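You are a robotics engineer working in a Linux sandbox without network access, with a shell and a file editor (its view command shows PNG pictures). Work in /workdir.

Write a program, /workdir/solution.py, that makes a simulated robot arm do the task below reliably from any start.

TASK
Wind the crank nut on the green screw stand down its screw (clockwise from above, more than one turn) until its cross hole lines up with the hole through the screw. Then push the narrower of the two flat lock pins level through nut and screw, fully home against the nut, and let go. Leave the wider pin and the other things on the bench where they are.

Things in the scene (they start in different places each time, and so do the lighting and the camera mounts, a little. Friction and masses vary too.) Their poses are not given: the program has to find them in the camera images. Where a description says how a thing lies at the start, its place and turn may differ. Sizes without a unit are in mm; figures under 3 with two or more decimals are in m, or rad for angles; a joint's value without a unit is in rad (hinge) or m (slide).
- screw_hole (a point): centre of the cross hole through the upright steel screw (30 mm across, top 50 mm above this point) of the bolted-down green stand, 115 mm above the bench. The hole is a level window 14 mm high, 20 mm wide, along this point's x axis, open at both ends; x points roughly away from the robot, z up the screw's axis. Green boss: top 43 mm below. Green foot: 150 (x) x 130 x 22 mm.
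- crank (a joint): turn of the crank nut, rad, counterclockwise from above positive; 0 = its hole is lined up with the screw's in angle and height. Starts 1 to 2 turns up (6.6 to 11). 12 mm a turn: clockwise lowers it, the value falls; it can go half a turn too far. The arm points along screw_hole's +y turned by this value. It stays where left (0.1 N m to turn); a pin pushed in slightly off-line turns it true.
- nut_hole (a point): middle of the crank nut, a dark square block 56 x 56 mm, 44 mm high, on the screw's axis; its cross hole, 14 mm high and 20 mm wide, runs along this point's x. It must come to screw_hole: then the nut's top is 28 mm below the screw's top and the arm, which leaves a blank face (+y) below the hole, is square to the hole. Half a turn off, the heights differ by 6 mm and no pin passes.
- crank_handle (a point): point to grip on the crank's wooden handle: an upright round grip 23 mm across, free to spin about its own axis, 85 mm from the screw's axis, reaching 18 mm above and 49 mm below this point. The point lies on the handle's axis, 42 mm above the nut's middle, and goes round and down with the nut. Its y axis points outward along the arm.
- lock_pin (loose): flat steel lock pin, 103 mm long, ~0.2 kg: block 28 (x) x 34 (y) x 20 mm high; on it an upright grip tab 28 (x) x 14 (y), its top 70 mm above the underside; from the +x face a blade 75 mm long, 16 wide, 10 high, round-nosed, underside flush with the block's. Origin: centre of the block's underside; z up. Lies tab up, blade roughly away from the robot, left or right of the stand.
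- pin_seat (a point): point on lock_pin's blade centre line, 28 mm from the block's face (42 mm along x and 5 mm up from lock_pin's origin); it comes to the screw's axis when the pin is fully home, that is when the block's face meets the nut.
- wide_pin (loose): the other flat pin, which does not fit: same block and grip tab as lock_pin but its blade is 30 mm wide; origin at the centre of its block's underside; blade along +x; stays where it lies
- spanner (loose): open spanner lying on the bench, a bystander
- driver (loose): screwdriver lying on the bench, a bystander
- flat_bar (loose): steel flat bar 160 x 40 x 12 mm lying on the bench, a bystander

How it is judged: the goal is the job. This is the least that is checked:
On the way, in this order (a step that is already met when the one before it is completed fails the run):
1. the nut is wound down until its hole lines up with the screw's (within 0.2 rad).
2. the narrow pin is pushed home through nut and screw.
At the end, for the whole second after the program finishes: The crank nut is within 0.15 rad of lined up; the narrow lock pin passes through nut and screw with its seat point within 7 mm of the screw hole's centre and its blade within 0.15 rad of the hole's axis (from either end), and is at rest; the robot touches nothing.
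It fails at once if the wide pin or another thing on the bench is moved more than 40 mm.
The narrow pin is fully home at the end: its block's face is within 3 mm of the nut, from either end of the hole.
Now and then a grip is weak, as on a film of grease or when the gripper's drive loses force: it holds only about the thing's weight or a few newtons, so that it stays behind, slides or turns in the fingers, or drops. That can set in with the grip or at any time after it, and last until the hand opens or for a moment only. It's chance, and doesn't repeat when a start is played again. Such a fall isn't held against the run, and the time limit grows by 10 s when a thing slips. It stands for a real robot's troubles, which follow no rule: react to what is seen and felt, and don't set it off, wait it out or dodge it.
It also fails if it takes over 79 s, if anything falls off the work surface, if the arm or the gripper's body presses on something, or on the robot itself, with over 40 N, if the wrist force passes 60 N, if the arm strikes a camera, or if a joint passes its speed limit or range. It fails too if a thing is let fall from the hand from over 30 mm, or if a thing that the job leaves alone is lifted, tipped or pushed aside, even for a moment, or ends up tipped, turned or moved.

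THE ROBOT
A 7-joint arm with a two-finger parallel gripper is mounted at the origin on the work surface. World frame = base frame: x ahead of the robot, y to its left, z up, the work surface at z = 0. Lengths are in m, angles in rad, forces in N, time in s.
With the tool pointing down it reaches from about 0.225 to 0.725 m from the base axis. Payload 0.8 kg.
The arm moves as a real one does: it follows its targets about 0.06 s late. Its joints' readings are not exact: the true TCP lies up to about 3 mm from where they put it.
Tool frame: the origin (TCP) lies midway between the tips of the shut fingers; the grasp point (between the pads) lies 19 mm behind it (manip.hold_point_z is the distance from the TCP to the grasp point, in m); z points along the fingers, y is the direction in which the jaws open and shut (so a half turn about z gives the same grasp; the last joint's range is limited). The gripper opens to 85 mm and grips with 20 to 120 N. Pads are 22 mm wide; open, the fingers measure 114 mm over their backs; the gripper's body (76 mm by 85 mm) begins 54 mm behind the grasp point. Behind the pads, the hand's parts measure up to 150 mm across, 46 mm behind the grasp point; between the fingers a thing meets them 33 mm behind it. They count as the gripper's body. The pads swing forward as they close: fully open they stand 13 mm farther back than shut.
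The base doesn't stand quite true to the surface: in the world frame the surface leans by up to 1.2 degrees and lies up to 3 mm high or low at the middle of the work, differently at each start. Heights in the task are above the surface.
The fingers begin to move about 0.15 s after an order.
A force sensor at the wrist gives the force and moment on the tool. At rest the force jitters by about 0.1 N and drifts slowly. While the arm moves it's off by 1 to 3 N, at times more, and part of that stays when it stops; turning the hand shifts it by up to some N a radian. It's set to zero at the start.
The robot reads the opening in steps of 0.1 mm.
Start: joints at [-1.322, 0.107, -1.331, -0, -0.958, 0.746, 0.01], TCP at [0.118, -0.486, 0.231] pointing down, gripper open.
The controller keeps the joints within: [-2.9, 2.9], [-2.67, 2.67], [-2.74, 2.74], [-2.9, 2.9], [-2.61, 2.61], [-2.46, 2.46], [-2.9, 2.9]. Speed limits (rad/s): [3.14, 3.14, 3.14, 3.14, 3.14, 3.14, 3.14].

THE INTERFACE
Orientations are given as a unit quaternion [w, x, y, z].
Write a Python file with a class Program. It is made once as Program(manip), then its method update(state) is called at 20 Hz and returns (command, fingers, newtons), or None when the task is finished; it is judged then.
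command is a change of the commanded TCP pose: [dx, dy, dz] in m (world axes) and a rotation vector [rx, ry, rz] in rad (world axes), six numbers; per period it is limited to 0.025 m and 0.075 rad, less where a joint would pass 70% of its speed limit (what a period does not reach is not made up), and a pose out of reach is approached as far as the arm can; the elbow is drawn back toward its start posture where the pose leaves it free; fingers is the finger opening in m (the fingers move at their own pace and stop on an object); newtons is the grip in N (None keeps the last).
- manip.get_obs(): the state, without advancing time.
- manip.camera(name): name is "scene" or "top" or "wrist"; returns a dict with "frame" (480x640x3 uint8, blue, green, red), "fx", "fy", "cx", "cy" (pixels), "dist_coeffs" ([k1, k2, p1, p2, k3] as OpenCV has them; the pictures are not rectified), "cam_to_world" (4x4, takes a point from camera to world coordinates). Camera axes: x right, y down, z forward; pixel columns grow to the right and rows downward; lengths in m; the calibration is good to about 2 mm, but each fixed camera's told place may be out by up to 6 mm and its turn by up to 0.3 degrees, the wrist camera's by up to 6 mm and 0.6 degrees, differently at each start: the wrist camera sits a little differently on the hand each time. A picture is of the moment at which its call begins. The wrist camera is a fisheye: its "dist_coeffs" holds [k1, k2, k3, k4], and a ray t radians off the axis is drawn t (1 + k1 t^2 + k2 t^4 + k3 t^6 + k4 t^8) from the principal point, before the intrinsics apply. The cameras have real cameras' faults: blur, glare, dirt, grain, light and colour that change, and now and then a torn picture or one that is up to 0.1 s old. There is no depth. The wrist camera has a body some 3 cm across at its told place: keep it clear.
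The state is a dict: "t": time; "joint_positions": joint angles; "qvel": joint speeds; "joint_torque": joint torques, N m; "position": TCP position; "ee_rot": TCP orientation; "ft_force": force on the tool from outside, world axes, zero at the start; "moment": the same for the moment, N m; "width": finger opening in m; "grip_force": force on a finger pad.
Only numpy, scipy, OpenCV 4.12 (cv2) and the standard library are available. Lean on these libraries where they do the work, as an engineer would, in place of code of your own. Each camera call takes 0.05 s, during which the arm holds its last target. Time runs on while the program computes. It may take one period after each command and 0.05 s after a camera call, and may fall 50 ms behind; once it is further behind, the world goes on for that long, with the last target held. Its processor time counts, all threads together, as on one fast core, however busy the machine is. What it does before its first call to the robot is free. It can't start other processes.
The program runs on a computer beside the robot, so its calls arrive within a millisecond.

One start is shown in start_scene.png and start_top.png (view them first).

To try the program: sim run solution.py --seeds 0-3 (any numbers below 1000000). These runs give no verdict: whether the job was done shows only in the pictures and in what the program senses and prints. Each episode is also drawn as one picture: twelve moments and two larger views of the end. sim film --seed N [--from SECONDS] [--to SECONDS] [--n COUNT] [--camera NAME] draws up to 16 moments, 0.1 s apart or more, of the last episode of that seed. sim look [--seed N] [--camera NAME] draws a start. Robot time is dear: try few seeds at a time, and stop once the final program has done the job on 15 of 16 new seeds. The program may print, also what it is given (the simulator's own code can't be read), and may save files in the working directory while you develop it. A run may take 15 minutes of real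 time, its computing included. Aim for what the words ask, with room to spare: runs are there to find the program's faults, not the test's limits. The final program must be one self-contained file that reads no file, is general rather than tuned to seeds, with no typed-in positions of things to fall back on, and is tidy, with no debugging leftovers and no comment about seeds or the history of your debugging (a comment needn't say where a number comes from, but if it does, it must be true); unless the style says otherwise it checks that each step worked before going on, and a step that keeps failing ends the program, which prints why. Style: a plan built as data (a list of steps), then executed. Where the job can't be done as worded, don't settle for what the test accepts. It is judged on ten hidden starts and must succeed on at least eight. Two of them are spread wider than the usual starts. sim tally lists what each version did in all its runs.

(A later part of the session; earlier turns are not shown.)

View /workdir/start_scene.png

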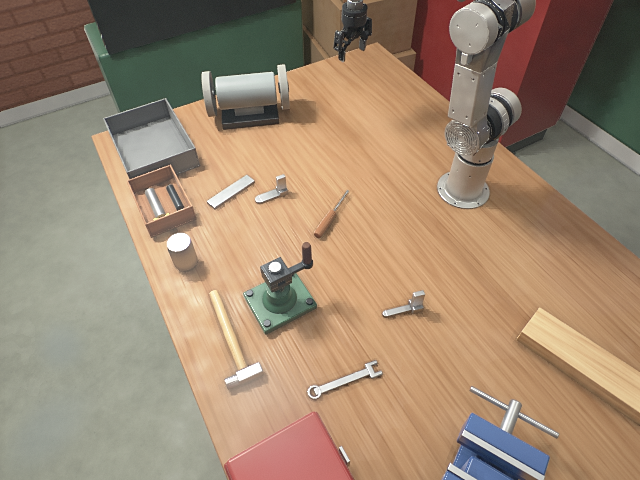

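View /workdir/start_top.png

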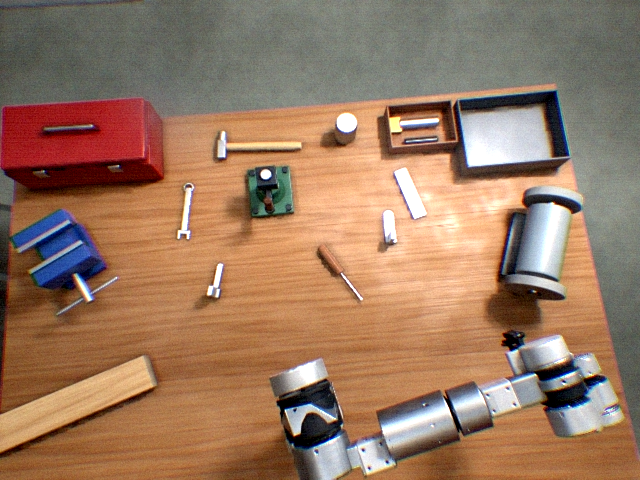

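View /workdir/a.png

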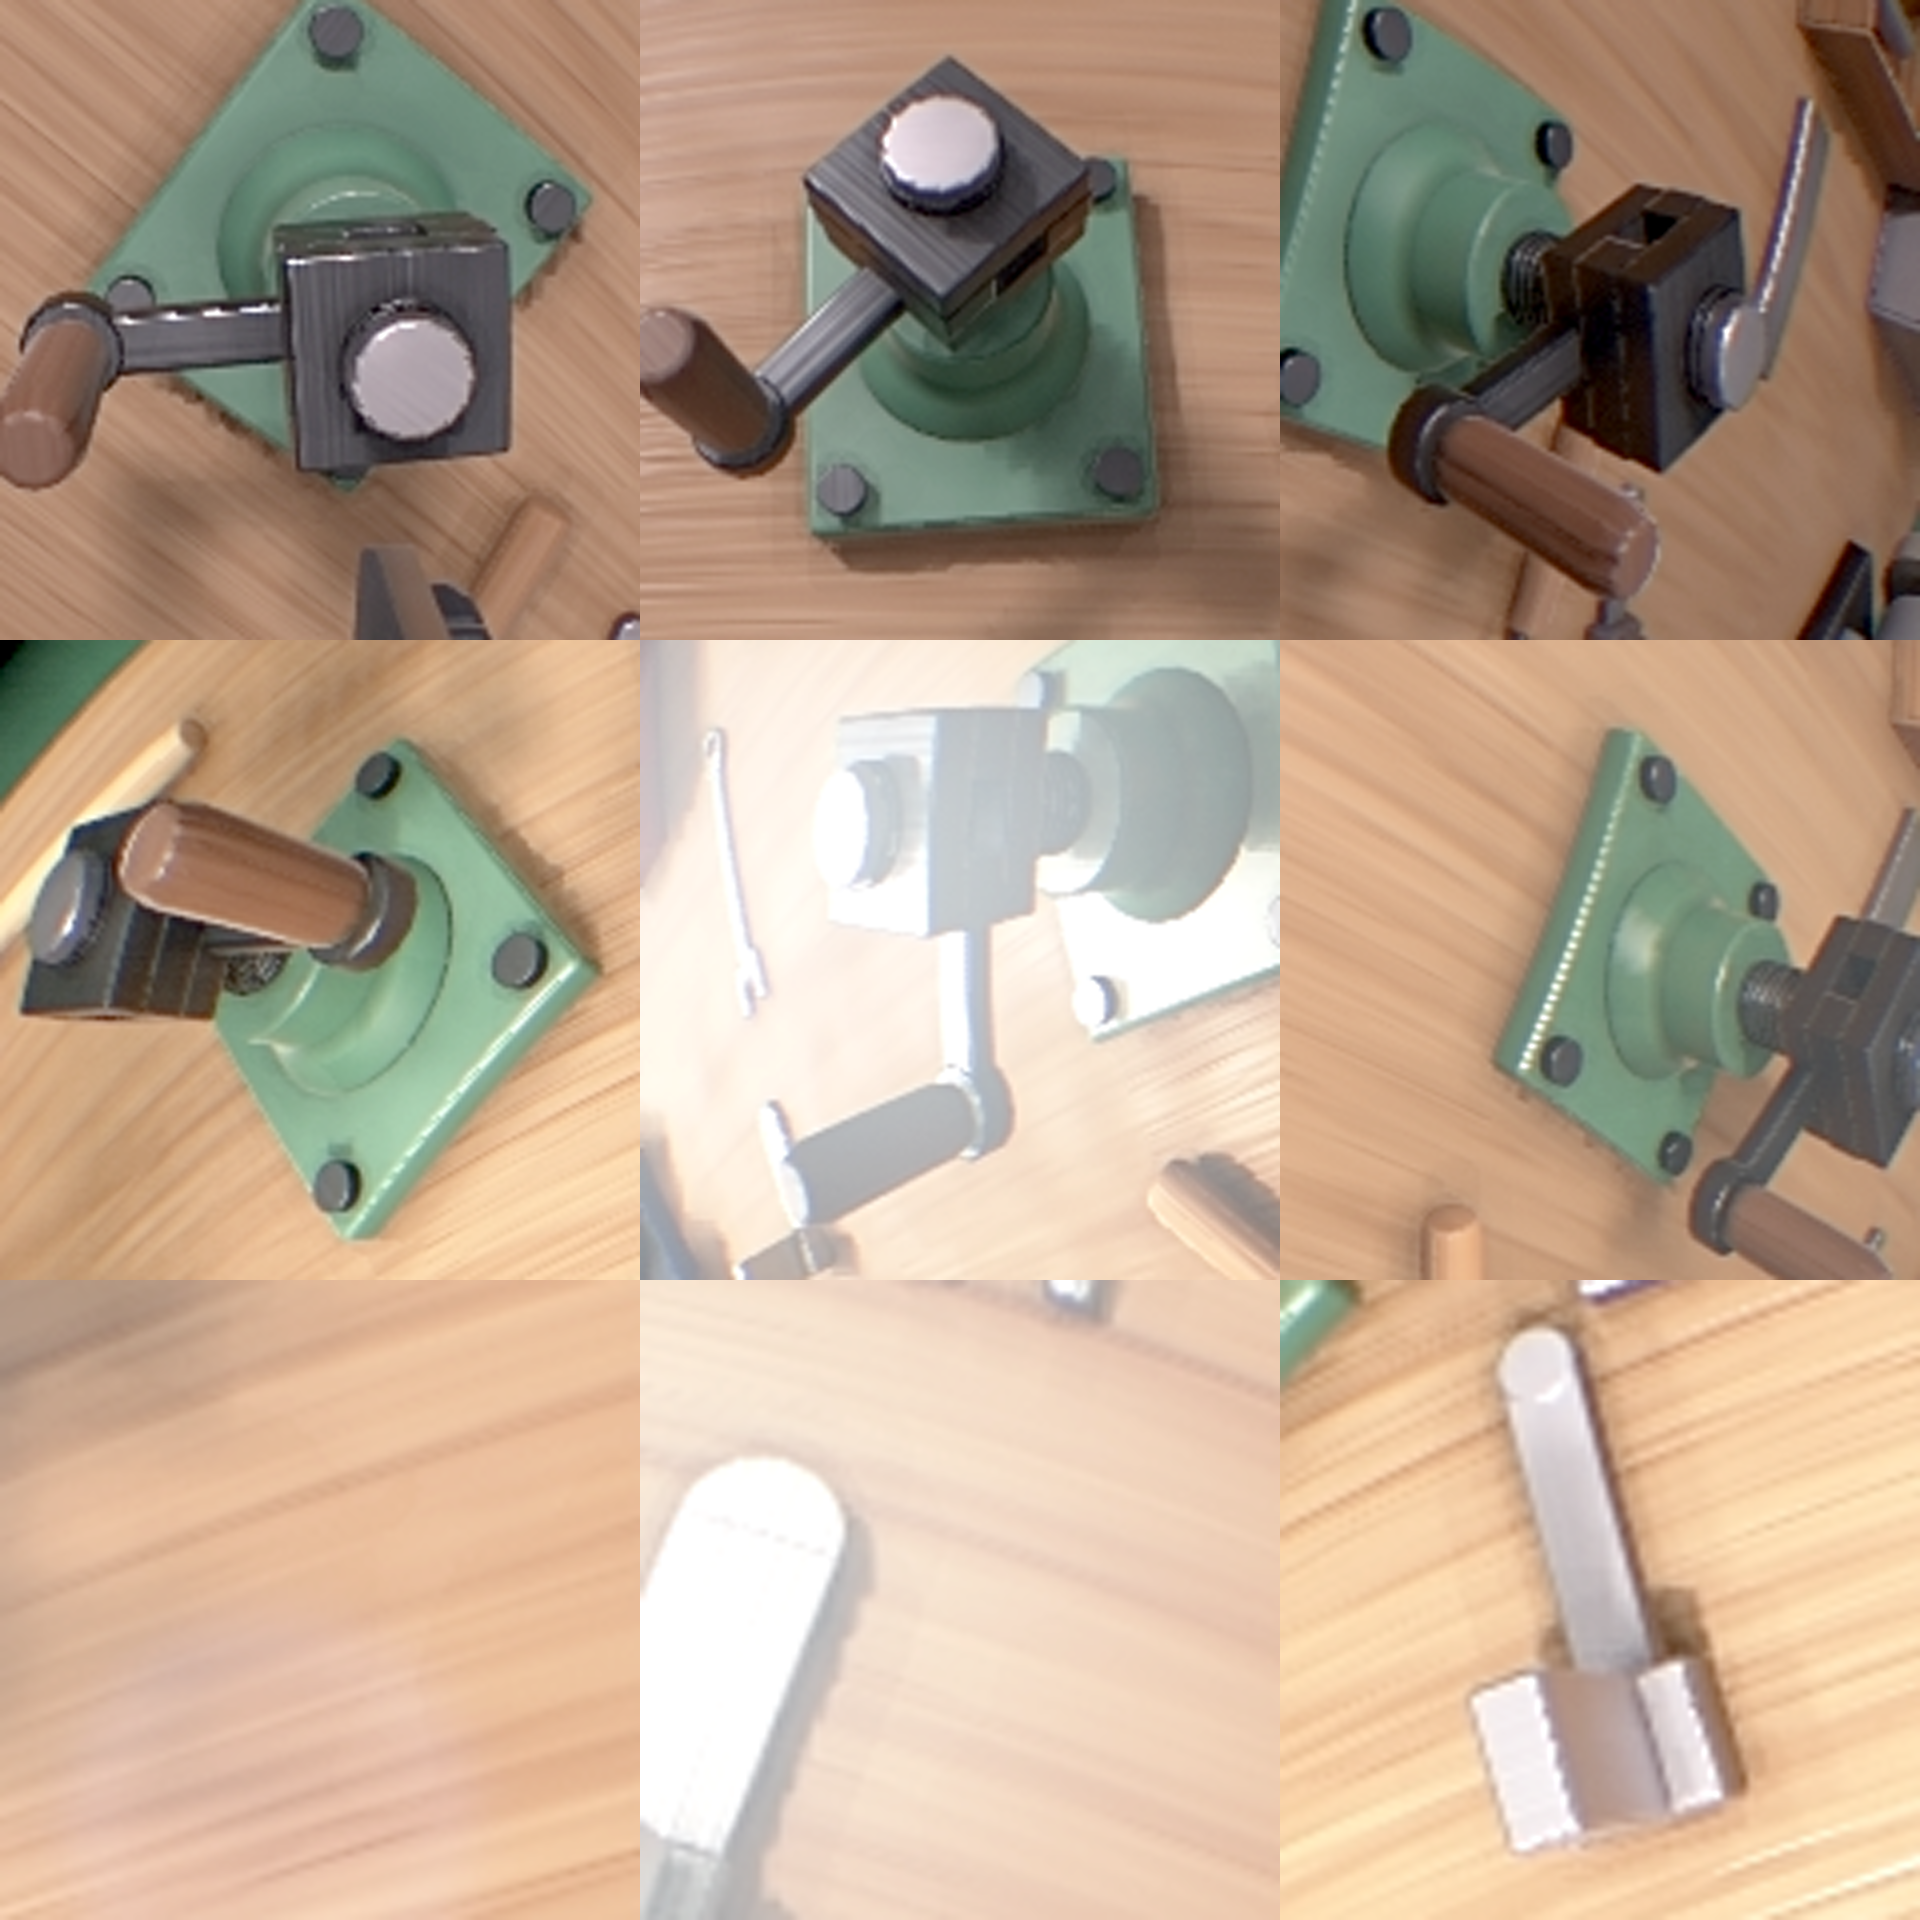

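```bash
cd /workdir; cat > vis.py <<'E'
import cv2
import numpy as np
from scipy.optimize import least_squares
from scipy.spatial.transform import Rotation

cv2.setNumThreads(1)
MM = 1e-3

# Sizes of the things, m.
HOLE_Z = 115 * MM              # screw hole above the bench
SCREW_TOP = HOLE_Z + 50 * MM
NUT_HALF, NUT_TOP = 28 * MM, 22 * MM
LEAD = 12 * MM / (2 * np.pi)   # rise of the nut per radian
CRANK_RADIUS, HANDLE_Z, HANDLE_WIDTH = 85 * MM, 42 * MM, 23 * MM
BLOCK_FACE, NOSE, BLADE_HALF, TAB_WIDTH = 14 * MM, 89 * MM, 5 * MM, 14 * MM


# ---------------------------------------------------------------- geometry

def pose(xyz=(0, 0, 0), turn=(0, 0, 0)):
    """4x4 transform from a place and a rotation vector."""
    T = np.eye(4)
    T[:3, :3] = cv2.Rodrigues(np.array(turn, float))[0]
    T[:3, 3] = xyz
    return T


def spin(angle):
    return pose(turn=(0, 0, angle))


def apply(T, points):
    return points @ T[:3, :3].T + T[:3, 3]


def rotvec(T):
    return Rotation.from_matrix(T[:3, :3]).as_rotvec()


def heading(T):
    return np.arctan2(T[1, 0], T[0, 0])


def wrap(angle):
    return (angle + np.pi) % (2 * np.pi) - np.pi


def unit(v):
    return v / (np.linalg.norm(v, axis=-1, keepdims=True) + 1e-12)


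inv = np.linalg.inv


# ------------------------------------------------------------ shape models

class Prism:
    """Convex upright prism, given in mm, with points sampled along its edges."""

    def __init__(self, outline, z0, z1, edges="top side bottom", step=3.0):
        a = np.array(outline, float)
        along = np.roll(a, -1, 0) - a
        normals = np.c_[unit(along)[:, 1], -unit(along)[:, 0], np.zeros(len(a))]
        up = np.array([0, 0, 1.0])
        self.normals = np.vstack([normals, up, -up])
        self.offsets = np.r_[(normals[:, :2] * a).sum(1), z1, -z0] * MM
        rows = []  # place, tangent, the two faces' normals, whether it is a sharp edge

        def sample(start, run, n1, n2, sharp):
            count = max(1, round(np.linalg.norm(run) / step))
            for s in (np.arange(count) + 0.5) / count:
                rows.append(np.r_[(start + s * run) * MM, unit(run), n1, n2, sharp])

        for i, n in enumerate(normals):
            if "top" in edges:
                sample(np.r_[a[i], z1], np.r_[along[i], 0], n, up, True)
            if "bottom" in edges:
                sample(np.r_[a[i], z0], np.r_[along[i], 0], n, -up, True)
            if "side" in edges:
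                sample(np.r_[a[i], z0], up * (z1 - z0), n, normals[i - 1], n @ normals[i - 1] < 0.5)
        self.samples = np.array(rows).reshape(-1, 13)

    def hides(self, points, eye):
        """Which of the points cannot be seen from the eye because of this prism."""
        gap = self.offsets - 0.3 * MM - points @ self.normals.T
        rate = (eye - points) @ self.normals.T
        t = gap / np.where(rate == 0, 1e-12, rate)
        enter = np.where(rate < 0, t, 0).max(1)
        leave = np.where(rate >= 0, t, 1).min(1)
        return enter < leave


def rectangle(x0, x1, y0, y1):
    return [(x0, y0), (x1, y0), (x1, y1), (x0, y1)]


def arc(x, y, r, angles):
    return [(x + r * np.cos(a), y + r * np.sin(a)) for a in angles]


def disc(x, y, r, n=20):
    return arc(x, y, r, np.arange(n) * 2 * np.pi / n)


def pin_shape(blade_width):
    r = blade_width / 2
    blade = [(13, r), (13, -r)] + arc(89 - r, 0, r, np.linspace(-np.pi / 2, np.pi / 2, 9))
    return [Prism(blade, 0, 10, step=2), Prism(rectangle(-14, 14, -17, 17), 0, 20, step=2),
            Prism(rectangle(-14, 14, -7, 7), 19, 70, "top side", step=2)]


def hand_shape(opening):
    """Generous outline of the gripper in the tool frame: it only hides things."""
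    y = opening / MM / 2
    return [Prism(rectangle(-13, 13, y - 1, y + 20), -50, 2, ""),
            Prism(rectangle(-13, 13, -y - 20, -y + 1), -50, 2, ""),
            Prism(rectangle(-22, 22, -80, 80), -200, -45, ""),
            Prism(rectangle(-40, 40, -45, 45), -200, -72, "")]

def stand_shape(bx=60,by=50,br=8,bz=28,sr=14.5,fx=75,fy=65):
  return [Prism(rectangle(-fx, fx, -fy, fy), 0, 22, step=4),
         Prism(disc(0, 0, sr), 72, 165, "top"),
         Prism(disc(0, 0, 30), 21, 72, ""),
         *(Prism(disc(x, y, br, 12), 21, bz, "top") for x in (-bx, bx) for y in (-by, by))]
def crank_shape(aw=8,a0=-20,a1=-10,hr=15,h0=-22,h1=-7,nh=28,gr=11.5):
  return [Prism(rectangle(-nh, nh, -nh, nh), -22, 22, step=2),
         Prism(disc(0, 85, gr), -8, 60, "top side"),
         Prism(rectangle(-aw, aw, 27, 75), a0, a1, "top bottom"),
         Prism(disc(0, 85, hr), h0, h1, "top bottom")]
STAND=stand_shape();CRANK=crank_shape()
NARROW_PIN, WIDE_PIN = pin_shape(16), pin_shape(30)


# ------------------------------------------------------------------ vision

class View:
    """A picture with its camera; `hand` is the tool's pose if the camera rides on it."""

    def __init__(self, shot, hand=None, opening=0.0):
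        self.K = np.array([[shot["fx"], 0, shot["cx"]], [0, shot["fy"], shot["cy"]], [0, 0, 1]])
        self.dist = np.array(shot["dist_coeffs"], float)
        self.told = np.array(shot["cam_to_world"])
        self.hand = hand
        self.screen = [] if hand is None else [(hand_shape(opening), hand)]
        b, g, r = cv2.split(np.sqrt(shot["frame"].astype(np.float32) + 4))
        # Brightness, and colour weighted up: grain and shadows change the colour least.
        self.image = cv2.merge([(b + g + r) / 3, 1.5 * (r - b), 1.5 * (g - r)])

    def camera(self, mount):
        return self.told if self.hand is None else self.told @ mount

    def project(self, points):
        """Pixels of points in the camera frame."""
        lens = cv2 if self.hand is None else cv2.fisheye
        zero = np.zeros(3)
        return lens.projectPoints(points[:, None], zero, zero, self.K, self.dist)[0][:, 0]

    def plan(self, image, mount, frame, cell, size):
        """The image laid out on the xy plane of a frame: x along columns, y along rows."""
        T = inv(self.camera(mount)) @ frame
        to_ray = np.c_[T[:3, 0] * cell, T[:3, 1] * cell, T[:3, 3]]
        lens = cv2 if self.hand is None else cv2.fisheye
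        maps = lens.initUndistortRectifyMap(self.K, self.dist, inv(to_ray), np.eye(3), size, cv2.CV_32FC1)
        return cv2.remap(image, *maps, cv2.INTER_LINEAR, borderMode=cv2.BORDER_REPLICATE)


def edge_field(image):
    """Edge strength (0 to 1, against the surroundings) times cos and sin of twice its direction."""
    image = cv2.GaussianBlur(image, (0, 0), 0.8)
    gx, gy = cv2.Sobel(image, -1, 1, 0), cv2.Sobel(image, -1, 0, 1)
    xx, yy, xy = (cv2.transform(p, np.ones((1, 3))) for p in (gx * gx, gy * gy, gx * gy))
    floor = (1.5 * cv2.blur(np.sqrt(xx + yy), (31, 31)) + 0.5) ** 2
    return [cv2.GaussianBlur(c / (xx + yy + floor), (0, 0), 0.7) for c in (xx - yy, 2 * xy)]


def sweep(shape, views, mount, frame, reach, yaws, cell, slack=0):
    """Score the shape's top edges at every turn and place within `reach` of a frame.

    Returns scores [yaw, row, column] and a function from such an index to the pose.
    """
    rims = np.vstack([p.samples for p in shape])
    rims = rims[rims[:, 11] == 1]
    for p in shape:
        rims = rims[~p.hides(rims[:, :3], np.array([0, 0, 100.0]))]
    rims = rims[::max(1, round(cell / MM / 1.5))]
    nx, ny = (int(r / cell) for r in reach)
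    pad = int(np.hypot(rims[:, 0], rims[:, 1]).max() / cell) + 2
    size = (2 * (nx + pad) + 1, 2 * (ny + pad) + 1)
    total = np.zeros((len(yaws), 2 * ny + 1, 2 * nx + 1), np.float32)
    for view in views:
        fields = {z: edge_field(view.plan(
            view.image, mount, frame @ pose((-(nx + pad) * cell, -(ny + pad) * cell, z)), cell, size))
            for z in set(rims[:, 2])}
        for k, yaw in enumerate(yaws):
            score = np.zeros_like(total[k])
            cells = np.rint(apply(spin(yaw), rims[:, :3]) / cell).astype(int) + pad
            twice = 2 * (np.arctan2(rims[:, 7], rims[:, 6]) + yaw)
            for (i, j, _), z, c, s in zip(cells, rims[:, 2], np.cos(twice), np.sin(twice)):
                for field, weight in zip(fields[z], (c, s)):
                    score = cv2.scaleAdd(field[j:j + 2 * ny + 1, i:i + 2 * nx + 1], weight, score)
            total[k] += cv2.dilate(score, np.ones((2 * int(slack / cell) + 1,) * 2))

    def pose_at(k, j, i):
        return frame @ pose(((i - nx) * cell, (j - ny) * cell, 0), (0, 0, yaws[k]))

    return total / (len(rims) * len(views)), pose_at


def best_of(scores, pose_at):
    return pose_at(*np.unravel_index(scores.argmax(), scores.shape))


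def visible_edges(shape, T, eye, scene):
    """Edge samples of a shape at T that the eye can see past the scene's other shapes."""
    s = np.vstack([p.samples for p in shape])
    sight = apply(inv(T), eye) - s[:, :3]
    front1, front2 = (sight * s[:, 6:9]).sum(1) > 0, (sight * s[:, 9:12]).sum(1) > 0
    s = s[(front1 != front2) | (front1 & (s[:, 12] > 0))]
    for other, place in scene:
        to_other = inv(place)
        for prism in other:
            s = s[~prism.hides(apply(to_other @ T, s[:, :3]), apply(to_other, eye))]
    return s


def measure_edges(view, to_camera, samples, reach):
    """Look across each model edge for the picture's edge, up to `reach` pixels away.

    Returns the points, the gauges (a gauge times the point in the camera frame is its offset
    in pixels), the offsets found, and how clear each edge is (0 to 1).
    """
    P = apply(to_camera, samples[:, :3])
    across = unit(np.cross(P, samples[:, 3:6] @ to_camera[:3, :3].T))
    pixel = np.linalg.norm(P, axis=1, keepdims=True) / view.K[0, 0]
    at = view.project(P)
    normal = view.project(P + across * pixel) - at
    tangent = normal[:, ::-1] * (1, -1)
    offsets = np.arange(-reach - 1.5, reach + 1.6, 0.5)
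    strips = []
    for side in (-1.2, 0, 1.2):
        grid = (at + side * tangent)[:, None] + offsets[:, None] * normal[:, None]
        strips.append(cv2.remap(view.image, grid.astype(np.float32), None, cv2.INTER_CUBIC))
    strip = sum(strips) / 3
    slope = np.linalg.norm(strip[:, 3:] - strip[:, :-3], axis=2)
    sideways = np.linalg.norm(strips[2] - strips[0], axis=2)[:, 1:-2]
    offsets = offsets[:-3] + 0.75
    mid = slope[:, 1:-1]
    peaks = (mid >= slope[:, :-2]) & (mid >= slope[:, 2:])
    k = (mid * peaks * np.exp(-(offsets[1:-1] / reach) ** 2)).argmax(1) + 1
    n = np.arange(len(k))
    left, top, right = slope[n, k - 1], slope[n, k], slope[n, k + 1]
    found = offsets[k] + 0.25 * np.clip((right - left) / (2 * top - left - right + 1e-6), -1, 1)
    clear = peaks[n, k - 1] * top ** 2 / (top ** 2 + sideways[n, k] ** 2 + 0.6 ** 2)
    inside = (P[:, 2] > 0) & (np.abs(at - (320, 240)) < (312, 232)).all(1)
    return samples[inside, :3], (across / pixel)[inside], found[inside], clear[inside]


def fit(build, spread, views, reaches=(6, 4, 3, 2), wobble=0.7 * MM):
    """Fit a scene's edges to the views.

    build(x) gives the wrist camera's mount and a list of (shape, pose); x starts at zero and is
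    expected to stay within `spread`. Each view may also be out of place by about `wobble`.
    Returns x and, per shape, the share of its edges that were found.
    """
    n = len(spread)
    scale = np.r_[spread, np.full(3 * len(views), wobble)]

    def arrange(u):
        x = u * scale
        mount, scene = build(x[:n])
        return scene, [pose(x[n + 3 * i:n + 3 * i + 3]) @ v.camera(mount) for i, v in enumerate(views)]

    def misfits(u):
        scene, cameras = arrange(u)
        back = [inv(c) for c in cameras]
        return [(apply(back[v] @ scene[b][1], points) * gauge).sum(1) - found
                for v, b, points, gauge, found, _ in marks]

    u = np.zeros(len(scale))
    for reach in reaches:
        scene, cameras = arrange(u)
        marks = []
        for v, (view, camera) in enumerate(zip(views, cameras)):
            for b, (shape, T) in enumerate(scene):
                samples = visible_edges(shape, T, camera[:3, 3], scene + view.screen)
                if len(samples):
                    marks.append((v, b, *measure_edges(view, inv(camera) @ T, samples, reach)))
        if not marks:
            return u[:n], np.zeros(len(scene))
        clear = np.concatenate([m[5] for m in marks])
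        for _ in range(2):
            weight = 0.5 * np.sqrt(clear / (1 + (np.concatenate(misfits(u)) / (0.3 * reach)) ** 2))
            u = least_squares(lambda w: np.r_[np.concatenate(misfits(w)) * weight, w], u,
                              method="lm", max_nfev=2).x
    hits = clear * (np.abs(np.concatenate(misfits(u))) < 1)
    owner = np.concatenate([np.full(len(m[5]), m[1]) for m in marks])
    support = np.bincount(owner, hits, len(scene)) / (np.bincount(owner, minlength=len(scene)) + 10)
    return (u * scale)[:n], support


def find_green(views):
    """Rough place of the stand: the greenest patch of the foot's size on the bench."""
    cell, corner = 4 * MM, np.array([0.25, -0.4, 0.03])
    green = 0
    for view in views:
        plan = view.plan(view.image, None, pose(corner), cell, (130, 200))
        green = green + cv2.blur(np.clip(plan[..., 2] / plan[..., 0] + 0.02, 0, 0.08), (35, 35))
    j, i = np.unravel_index(green.argmax(), green.shape)
    return pose((corner[0] + i * cell, corner[1] + j * cell, 0))


def nut_pose(stand, angle, rise):
    return stand @ pose((0, 0, HOLE_Z + rise), (0, 0, angle))
E
cat > dev.py <<'E'
from vis import *
import pickle,time
np.set_printoptions(precision=4,suppress=True,linewidth=200)
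def hand(st):
    T=np.eye(4);T[:3,:3]=Rotation.from_quat(st['ee_rot'],scalar_first=True).as_matrix();T[:3,3]=st['position'];return T
def mk(c):
    v=View(c,hand(c['st']),c['st']['width']) if c['name']=='wrist' else View(c); v.frame=c['frame']; return v
def draw(v,mount,scene,size=480,focus=None):
    C=v.camera(mount);pts=[]
    for sh,T in scene:
        s=visible_edges(sh,T,C[:3,3],scene+v.screen)
        if len(s): pts.append(v.project(apply(inv(C)@T,s[:,:3])))
    if not pts: return np.zeros((size,size,3),'uint8')
    p=np.vstack(pts);c=(p.max(0)+p.min(0))/2;r=(p.max(0)-p.min(0)).max()/2+12;k=size/2/r
    M=np.array([[k,0,size/2-k*c[0]],[0,k,size/2-k*c[1]]])
    im=cv2.warpAffine((255*(v.frame/255.)**.7).astype('uint8'),M,(size,size),flags=cv2.INTER_CUBIC)
    for q in p@M[:,:2].T+M[:,2]: cv2.circle(im,tuple(np.rint(q).astype(int)),1,(0,0,255),-1)
    return im
def tile(ims,n,f='a.png'):
    ims=list(ims)
    while len(ims)%n: ims.append(ims[0]*0)
    cv2.imwrite(f,np.vstack([np.hstack(ims[i:i+n]) for i in range(0,len(ims),n)]))
E
cat > t1.py <<'E'
from dev import *
ims=[];res=[]
for k in range(4):
    sh=pickle.load(open(f'data/p1_{k}.pkl','rb'))[0]
    V=[mk(c) for c in sh]; W=V[6:9]; I=np.eye(4)
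    t=time.time()
    S=find_green(V[:2]); print(S[:3,3])
    S=best_of(*sweep(STAND,W,I,S,(.04,.04),np.arange(-.9,.9,.04),.002,.004)); print(S[:3,3],heading(S),time.time()-t)
    sc,pa=sweep(CRANK,W,I,nut_pose(S,0,9*LEAD),(.008,.008),np.arange(0,2*np.pi,.04),.002,.004)
    a=heading(inv(S)@best_of(sc,pa))%(2*np.pi);print(a,sc.max(),time.time()-t)
    def build(x):
        s=S@pose(x[:3],x[3:6]); return pose(x[8:11],x[11:14]),[(STAND,s),(CRANK,nut_pose(s,a+x[6],(a+2*np.pi)*LEAD+x[7]))]
    x,sup=fit(build,[.01,.01,.005,.012,.012,.05,.1,.01,.004,.004,.004,.007,.007,.007],W,(8,6,4,3,2,2))
    print(x,sup,time.time()-t)
    m,scene=build(x); res.append((m,scene[0][1],a+x[6]))
    ims+=[draw(v,m,scene) for v in W+[V[5],V[9]]][:4]
tile(ims,4);pickle.dump(res,open('res.pkl','wb'))
E
OMP_NUM_THREADS=1 python3 t1.py
```

View /workdir/a.png

```text
[ 0.502 -0.004  0.   ]
[ 0.498 -0.012  0.   ] 0.06000000000000083 0.25077390670776367
0.76 0.30628106 0.8178424835205078
[ 0.0051  0.0048 -0.0002  0.0038 -0.0152  0.0028 -0.0264  0.0003  0.0012 -0.0028 -0.0042 -0.004  -0.0008 -0.0033] [0.7766 0.6912] 1.1218132972717285
[ 0.602 -0.112  0.   ]
[ 0.606 -0.126  0.   ] 0.38000000000000117 0.23435425758361816
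2.2 0.32305315 0.8353016376495361
[ 0.0059  0.0005 -0.      0.0049  0.0147  0.0034  0.0038  0.0003  0.0002 -0.0001 -0.0073 -0.0008  0.     -0.0033] [0.7475 0.7164] 1.1822664737701416
[ 0.526 -0.084  0.   ]
[ 0.52 -0.1   0.  ] -0.09999999999999931 0.2943301200866699
1.2000000000000002 0.30270043 0.9749429225921631
[ 0.0081  0.0043 -0.0014  0.0084 -0.0071  0.0203 -0.0249 -0.0001 -0.0005 -0.0041 -0.005   0.0032 -0.0018 -0.0068] [0.6351 0.6486] 1.3198089599609375
[ 0.658 -0.072  0.   ]
[ 0.658 -0.08   0.   ] -0.4199999999999996 0.3015925884246826
2.52 0.28519717 0.9285807609558105
[ 0.002   0.0014 -0.002   0.0071  0.0067  0.0121  0.0168  0.0003 -0.0022  0.0024 -0.0059 -0.0043  0.0039 -0.003 ] [0.7415 0.6907] 1.2543189525604248
```

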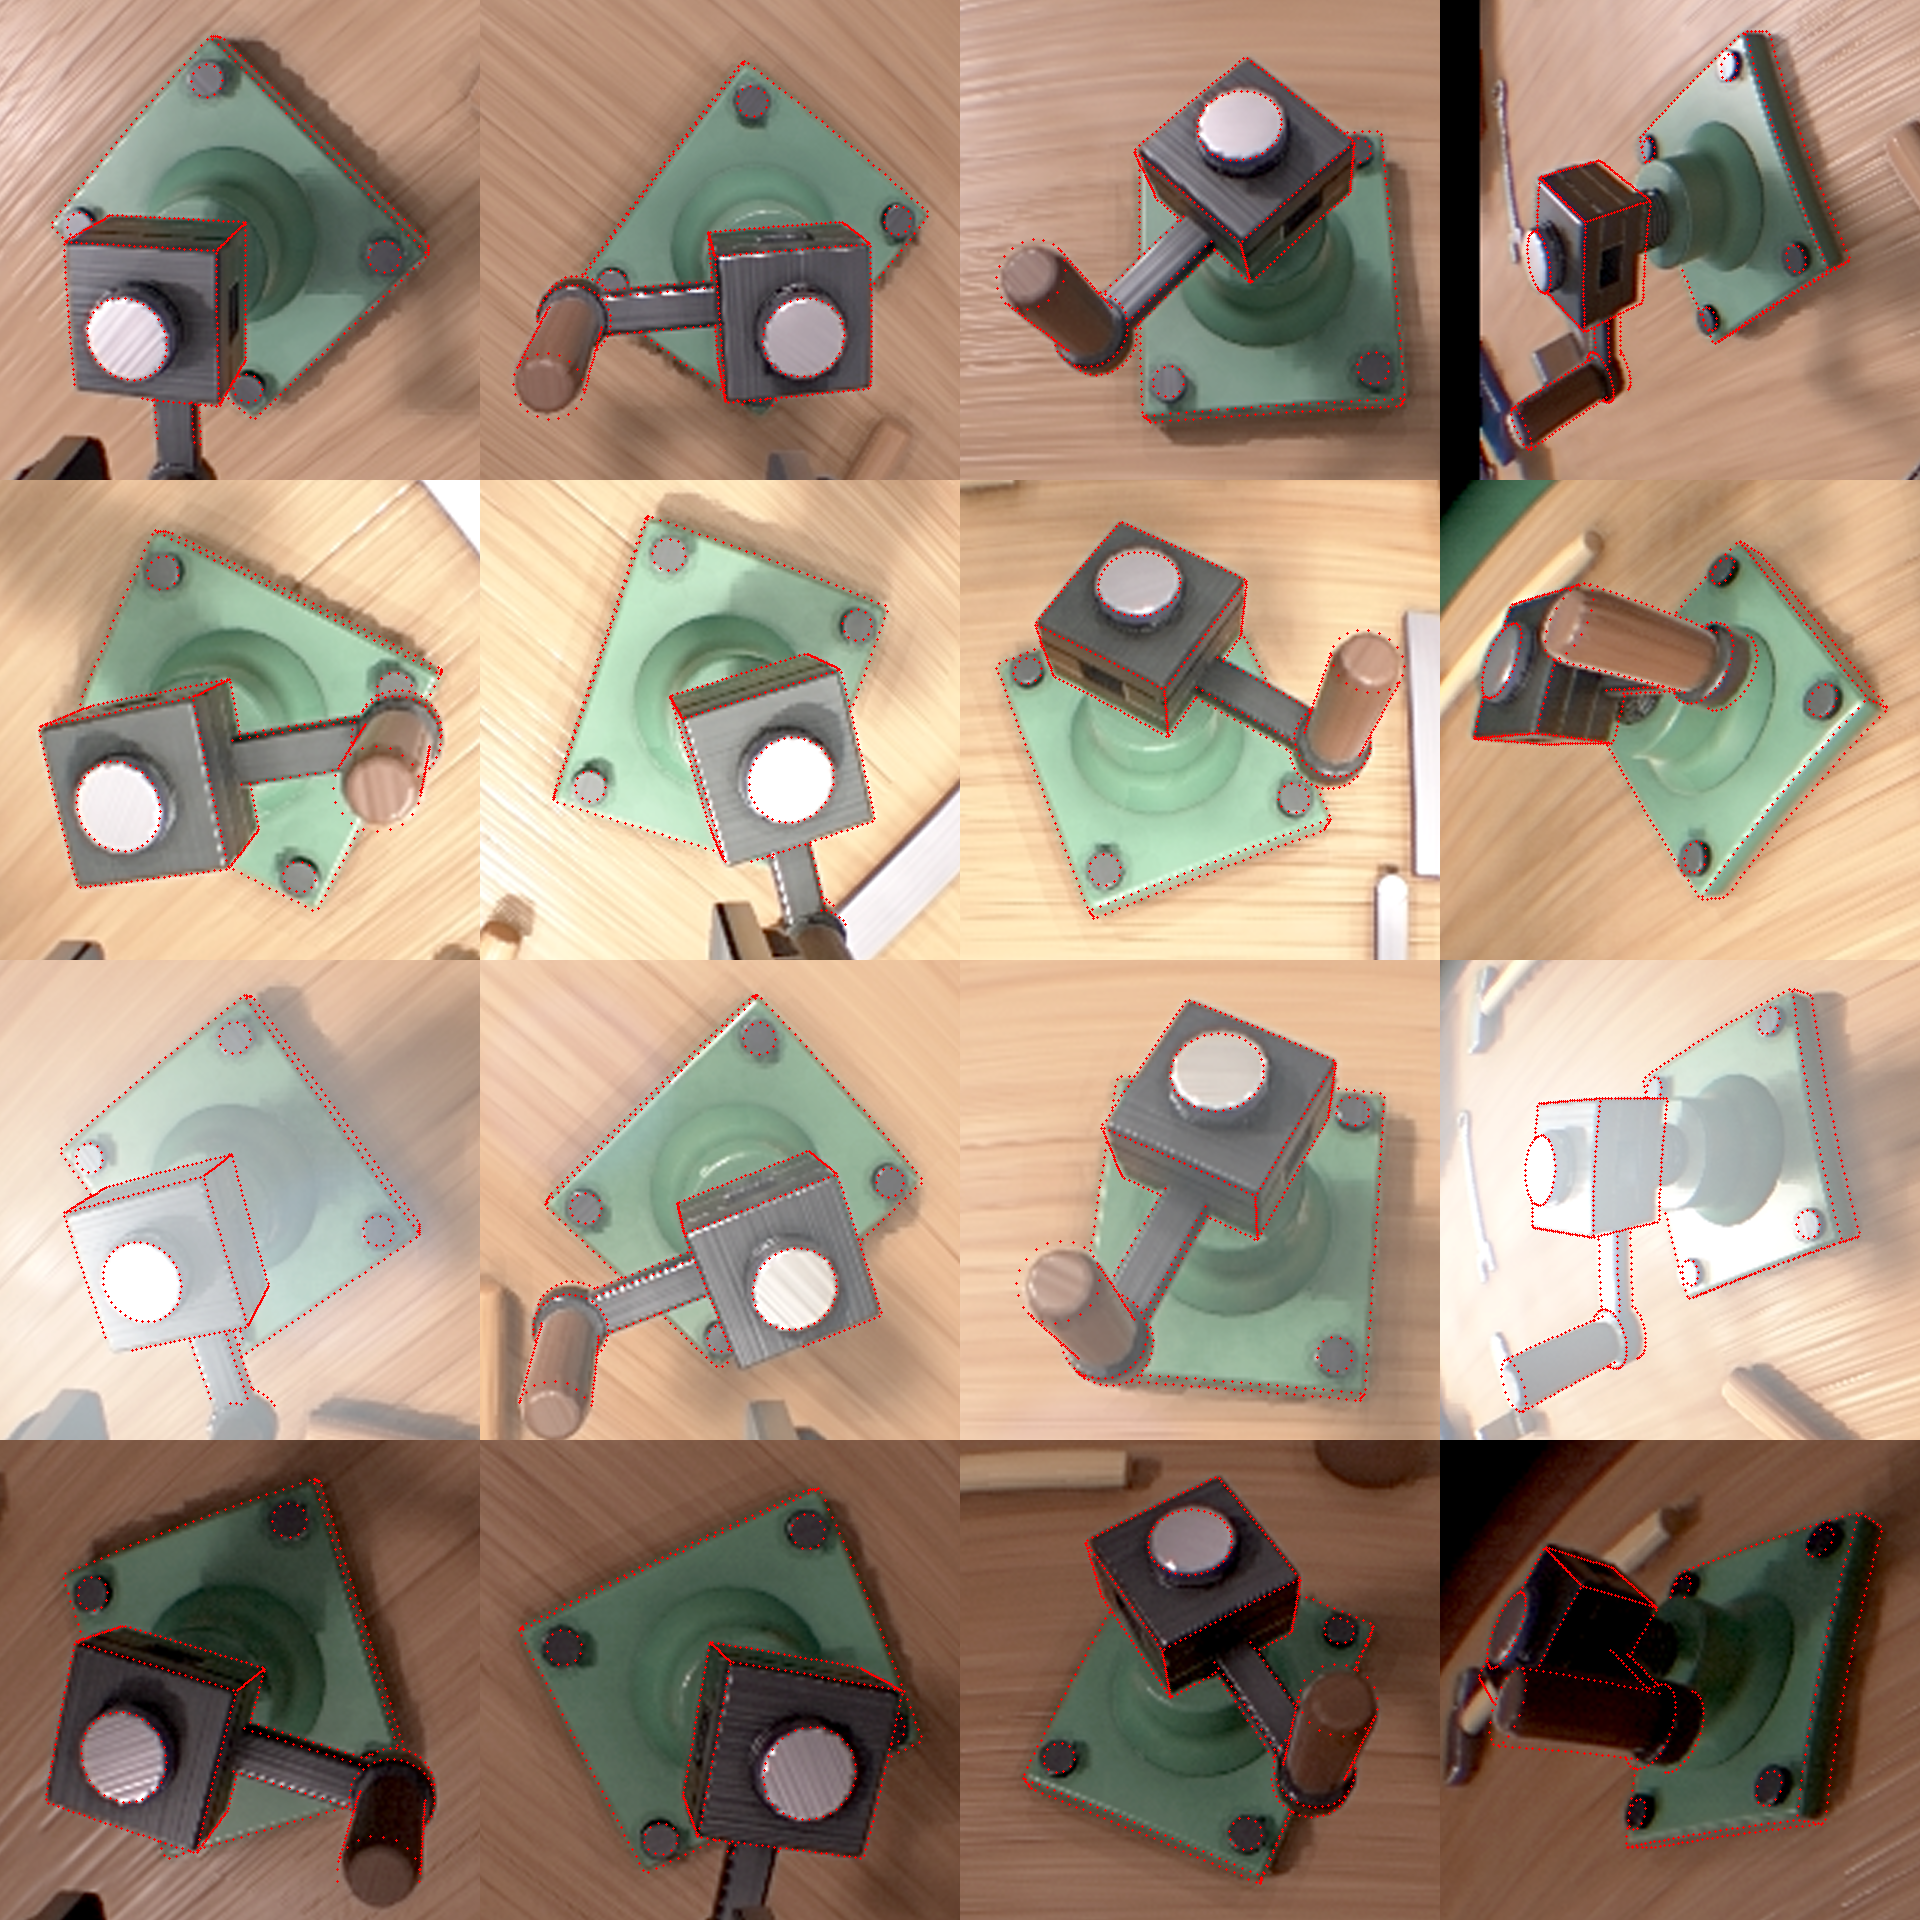

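```bash
cd /workdir; cat > t2.py <<'E'
from dev import *
res=pickle.load(open('res.pkl','rb'))
Vs=[[mk(c) for c in pickle.load(open(f'data/p1_{k}.pkl','rb'))[0]] for k in range(4)]
sd=dict(bx=60,by=50,br=8,bz=28,sr=14.5,fx=75,fy=65); cd=dict(aw=8,a0=-20,a1=-10,hr=15,h0=-22,h1=-7,nh=28,gr=11)
for it in range(3):
  P=[]
  for V,(m,S,a) in zip(Vs,res):
    ST,CR=stand_shape(**sd),crank_shape(**cd)
    def build(x):
        s=S@pose(x[:3],x[3:6]); return pose(x[8:11],x[11:14]),[(ST,s),(CR,nut_pose(s,a+x[6],(a+2*np.pi)*LEAD+x[7]))]
    x,sup=fit(build,[.01,.01,.005,.012,.012,.05,.1,.01,.004,.004,.004,.007,.007,.007],V[5:10],(6,4,3,2,2),.0005)
    print(x,sup); P.append(build(x))
  def sc():
    ST,CR=stand_shape(**sd),crank_shape(**cd);tot=0;n=0
    for V,(m,scene) in zip(Vs,P):
      scene=[(ST,scene[0][1]),(CR,scene[1][1])]
      for v in V[5:10]:
        C=v.camera(m)
        for sh,T in scene:
          s=visible_edges(sh,T,C[:3,3],scene+v.screen)
          if len(s):
            _,_,f,c=measure_edges(v,inv(C)@T,s,3); tot+=(c*np.exp(-f*f)).sum(); n+=len(f)
    return tot/n
  for d in (sd,cd):
    for k in d:
      b=d[k];r=[]
      vals=b+np.array([-2,-1,-.5,0,.5,1,2])
      for v in vals: d[k]=v;r.append(sc())
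      d[k]=float(vals[np.argmax(r)])
  print(sd,cd,sc())
E
cat > t3.py <<'E'
from dev import *
res=pickle.load(open('res.pkl','rb'));ims=[]
for k,(m,S,a) in enumerate(res):
    V=[mk(c) for c in pickle.load(open(f'data/p1_{k}.pkl','rb'))[0]]
    F=S@spin(-heading(S)); F=F@pose((.48-S[0,3],-S[1,3],0))
    for nm,vs in (('fixed',V[:2]),('wrist',V[6:9]),('all',V[:2]+V[6:9])):
      t=time.time()
      sc,pa=sweep(NARROW_PIN,vs,m,F,(.22,.5),np.arange(-1.2,1.21,.1),.003,.003 if nm=='wrist' else .006)
      ims.append(cv2.resize(np.clip(sc.max(0)*600,0,255).astype('uint8').T[::-1,::-1],None,fx=2,fy=2))
      o=[]
      for _ in range(4):
        i=np.unravel_index(sc.argmax(),sc.shape);T=pa(*i);o.append('%.3f (%.3f %.3f %.1f)'%(sc[i],T[0,3],T[1,3],heading(T)));sc[:,max(0,i[1]-12):i[1]+12,max(0,i[2]-12):i[2]+12]=0
      print(k,nm,o,round(time.time()-t,2))
tile(ims,3)
E
export OMP_NUM_THREADS=1; python3 t2.py > t2.out & python3 t3.py; wait; cat t2.out
```

View /workdir/a.png

```text
0 fixed ['0.473 (0.390 -0.276 0.6)', '0.272 (0.612 0.366 -0.2)', '0.263 (0.579 -0.315 -0.0)', '0.249 (0.474 0.264 0.2)'] 0.19
0 wrist ['0.402 (0.390 -0.279 0.6)', '0.301 (0.576 -0.318 -0.0)', '0.258 (0.600 0.354 -0.0)', '0.254 (0.480 0.264 0.1)'] 0.31
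0 all ['0.430 (0.390 -0.276 0.6)', '0.286 (0.579 -0.315 -0.0)', '0.251 (0.597 0.360 -0.1)', '0.247 (0.474 0.267 -0.0)'] 0.5
1 fixed ['0.378 (0.438 -0.243 -0.0)', '0.322 (0.555 0.285 -0.0)', '0.267 (0.594 0.288 -0.0)', '0.264 (0.432 0.306 -0.0)'] 0.15
1 wrist ['0.284 (0.447 -0.240 -0.0)', '0.229 (0.609 -0.276 -0.0)', '0.201 (0.438 0.306 -0.2)', '0.199 (0.570 -0.276 -0.0)'] 0.34
1 all ['0.327 (0.444 -0.240 -0.0)', '0.231 (0.606 -0.276 -0.0)', '0.231 (0.567 0.294 -0.0)', '0.218 (0.435 0.306 -0.2)'] 0.6
2 fixed ['0.422 (0.411 -0.438 -0.3)', '0.343 (0.591 0.291 -0.0)', '0.303 (0.627 0.291 -0.0)', '0.273 (0.441 0.315 -0.0)'] 0.24
2 wrist ['0.328 (0.414 -0.450 -0.3)', '0.271 (0.585 -0.291 -0.3)', '0.264 (0.597 0.279 0.1)', '0.252 (0.633 0.285 -0.0)'] 0.39
2 all ['0.350 (0.411 -0.441 -0.3)', '0.289 (0.618 0.291 -0.0)', '0.250 (0.582 -0.285 -0.3)', '0.244 (0.654 0.291 -0.0)'] 0.65
3 fixed ['0.335 (0.417 0.288 0.6)', '0.288 (0.513 0.342 0.3)', '0.261 (0.549 0.351 0.3)', '0.243 (0.459 -0.354 -0.0)'] 0.25
3 wrist ['0.278 (0.426 0.294 0.6)', '0.236 (0.621 -0.330 0.2)', '0.225 (0.459 -0.354 -0.0)', '0.208 (0.525 0.342 0.4)'] 0.31
3 all ['0.301 (0.423 0.291 0.6)', '0.239 (0.519 0.336 0.4)', '0.234 (0.459 -0.345 0.2)', '0.229 (0.624 -0.339 0.3)'] 0.51
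[ 0.0002 -0.0002  0.0001 -0.0003 -0.0033  0.0007 -0.0026  0.0003  0.0005 -0.0015 -0.0025  0.0007  0.0018 -0.0021] [0.664  0.6543]
[-0.0005 -0.0007 -0.0009 -0.0003 -0.0003 -0.0046 -0.0009  0.001   0.0018  0.0003 -0.005  -0.0003 -0.0043  0.0004] [0.6458 0.688 ]
[-0.0002  0.0006 -0.0002  0.0033  0.002   0.0016  0.0056  0.0007  0.0002 -0.0044 -0.0038  0.0035 -0.0043 -0.0086] [0.5875 0.5927]
[-0.0008  0.0013 -0.001   0.0059  0.0026  0.0038  0.0028  0.0009 -0.0007  0.0033 -0.0031 -0.0006 -0.0017 -0.0087] [0.5759 0.6395]
{'bx': 60.5, 'by': 51.0, 'br': 8.5, 'bz': 30.0, 'sr': 14.5, 'fx': 74.5, 'fy': 65.0} {'aw': 8.0, 'a0': -20.0, 'a1': -9.5, 'hr': 14.0, 'h0': -21.0, 'h1': -9.0, 'nh': 27.5, 'gr': 11.0} 0.5424060059450555
[-0.0004 -0.     -0.0008  0.0006 -0.0017  0.0016 -0.004   0.0003  0.0002 -0.0013 -0.0011  0.0009  0.0016 -0.002 ] [0.6922 0.7048]
[-0.001  -0.0005 -0.0011 -0.002  -0.0015 -0.0037 -0.0028  0.0008  0.0013  0.0011 -0.004   0.0013 -0.0032  0.0014] [0.6598 0.7158]
[-0.0009  0.0006 -0.0008  0.0021  0.0024  0.0011  0.0085  0.0005 -0.0002 -0.0039 -0.0026  0.0038 -0.0038 -0.0087] [0.6081 0.6302]
[-0.0014  0.0009 -0.0019  0.0066  0.0017  0.0029  0.0005  0.0011 -0.0006  0.004  -0.0015  0.0003 -0.0022 -0.0089] [0.6056 0.689 ]
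{'bx': 60.5, 'by': 50.5, 'br': 8.5, 'bz': 30.0, 'sr': 14.5, 'fx': 74.5, 'fy': 64.5} {'aw': 8.0, 'a0': -19.0, 'a1': -9.5, 'hr': 14.5, 'h0': -20.0, 'h1': -9.0, 'nh': 27.5, 'gr': 11.0} 0.5597741523975183
[-0.0008 -0.0001 -0.0013  0.0002 -0.0007 -0.     -0.0016  0.0001  0.0003 -0.0016 -0.0004 -0.0003  0.0015 -0.0021] [0.7068 0.7127]
[-0.0012 -0.0003 -0.0012 -0.0009 -0.0014 -0.0049 -0.0017  0.0007  0.0012  0.0011 -0.0035  0.0012 -0.003   0.0015] [0.6679 0.7127]
[-0.0012  0.0006 -0.0011  0.0022  0.0032  0.002   0.0068  0.0002 -0.0003 -0.0042 -0.002   0.0026 -0.0038 -0.0089] [0.611  0.6366]
[-0.0014  0.0011 -0.0018  0.008   0.0014  0.0035  0.0002  0.0008 -0.0006  0.0041 -0.0013  0.0006 -0.0022 -0.0089] [0.6179 0.6911]
{'bx': 60.5, 'by': 50.5, 'br': 8.5, 'bz': 30.0, 'sr': 14.5, 'fx': 74.0, 'fy': 64.0} {'aw': 8.0, 'a0': -19.0, 'a1': -9.5, 'hr': 14.5, 'h0': -20.0, 'h1': -9.0, 'nh': 27.5, 'gr': 11.0} 0.5638279726243911
```

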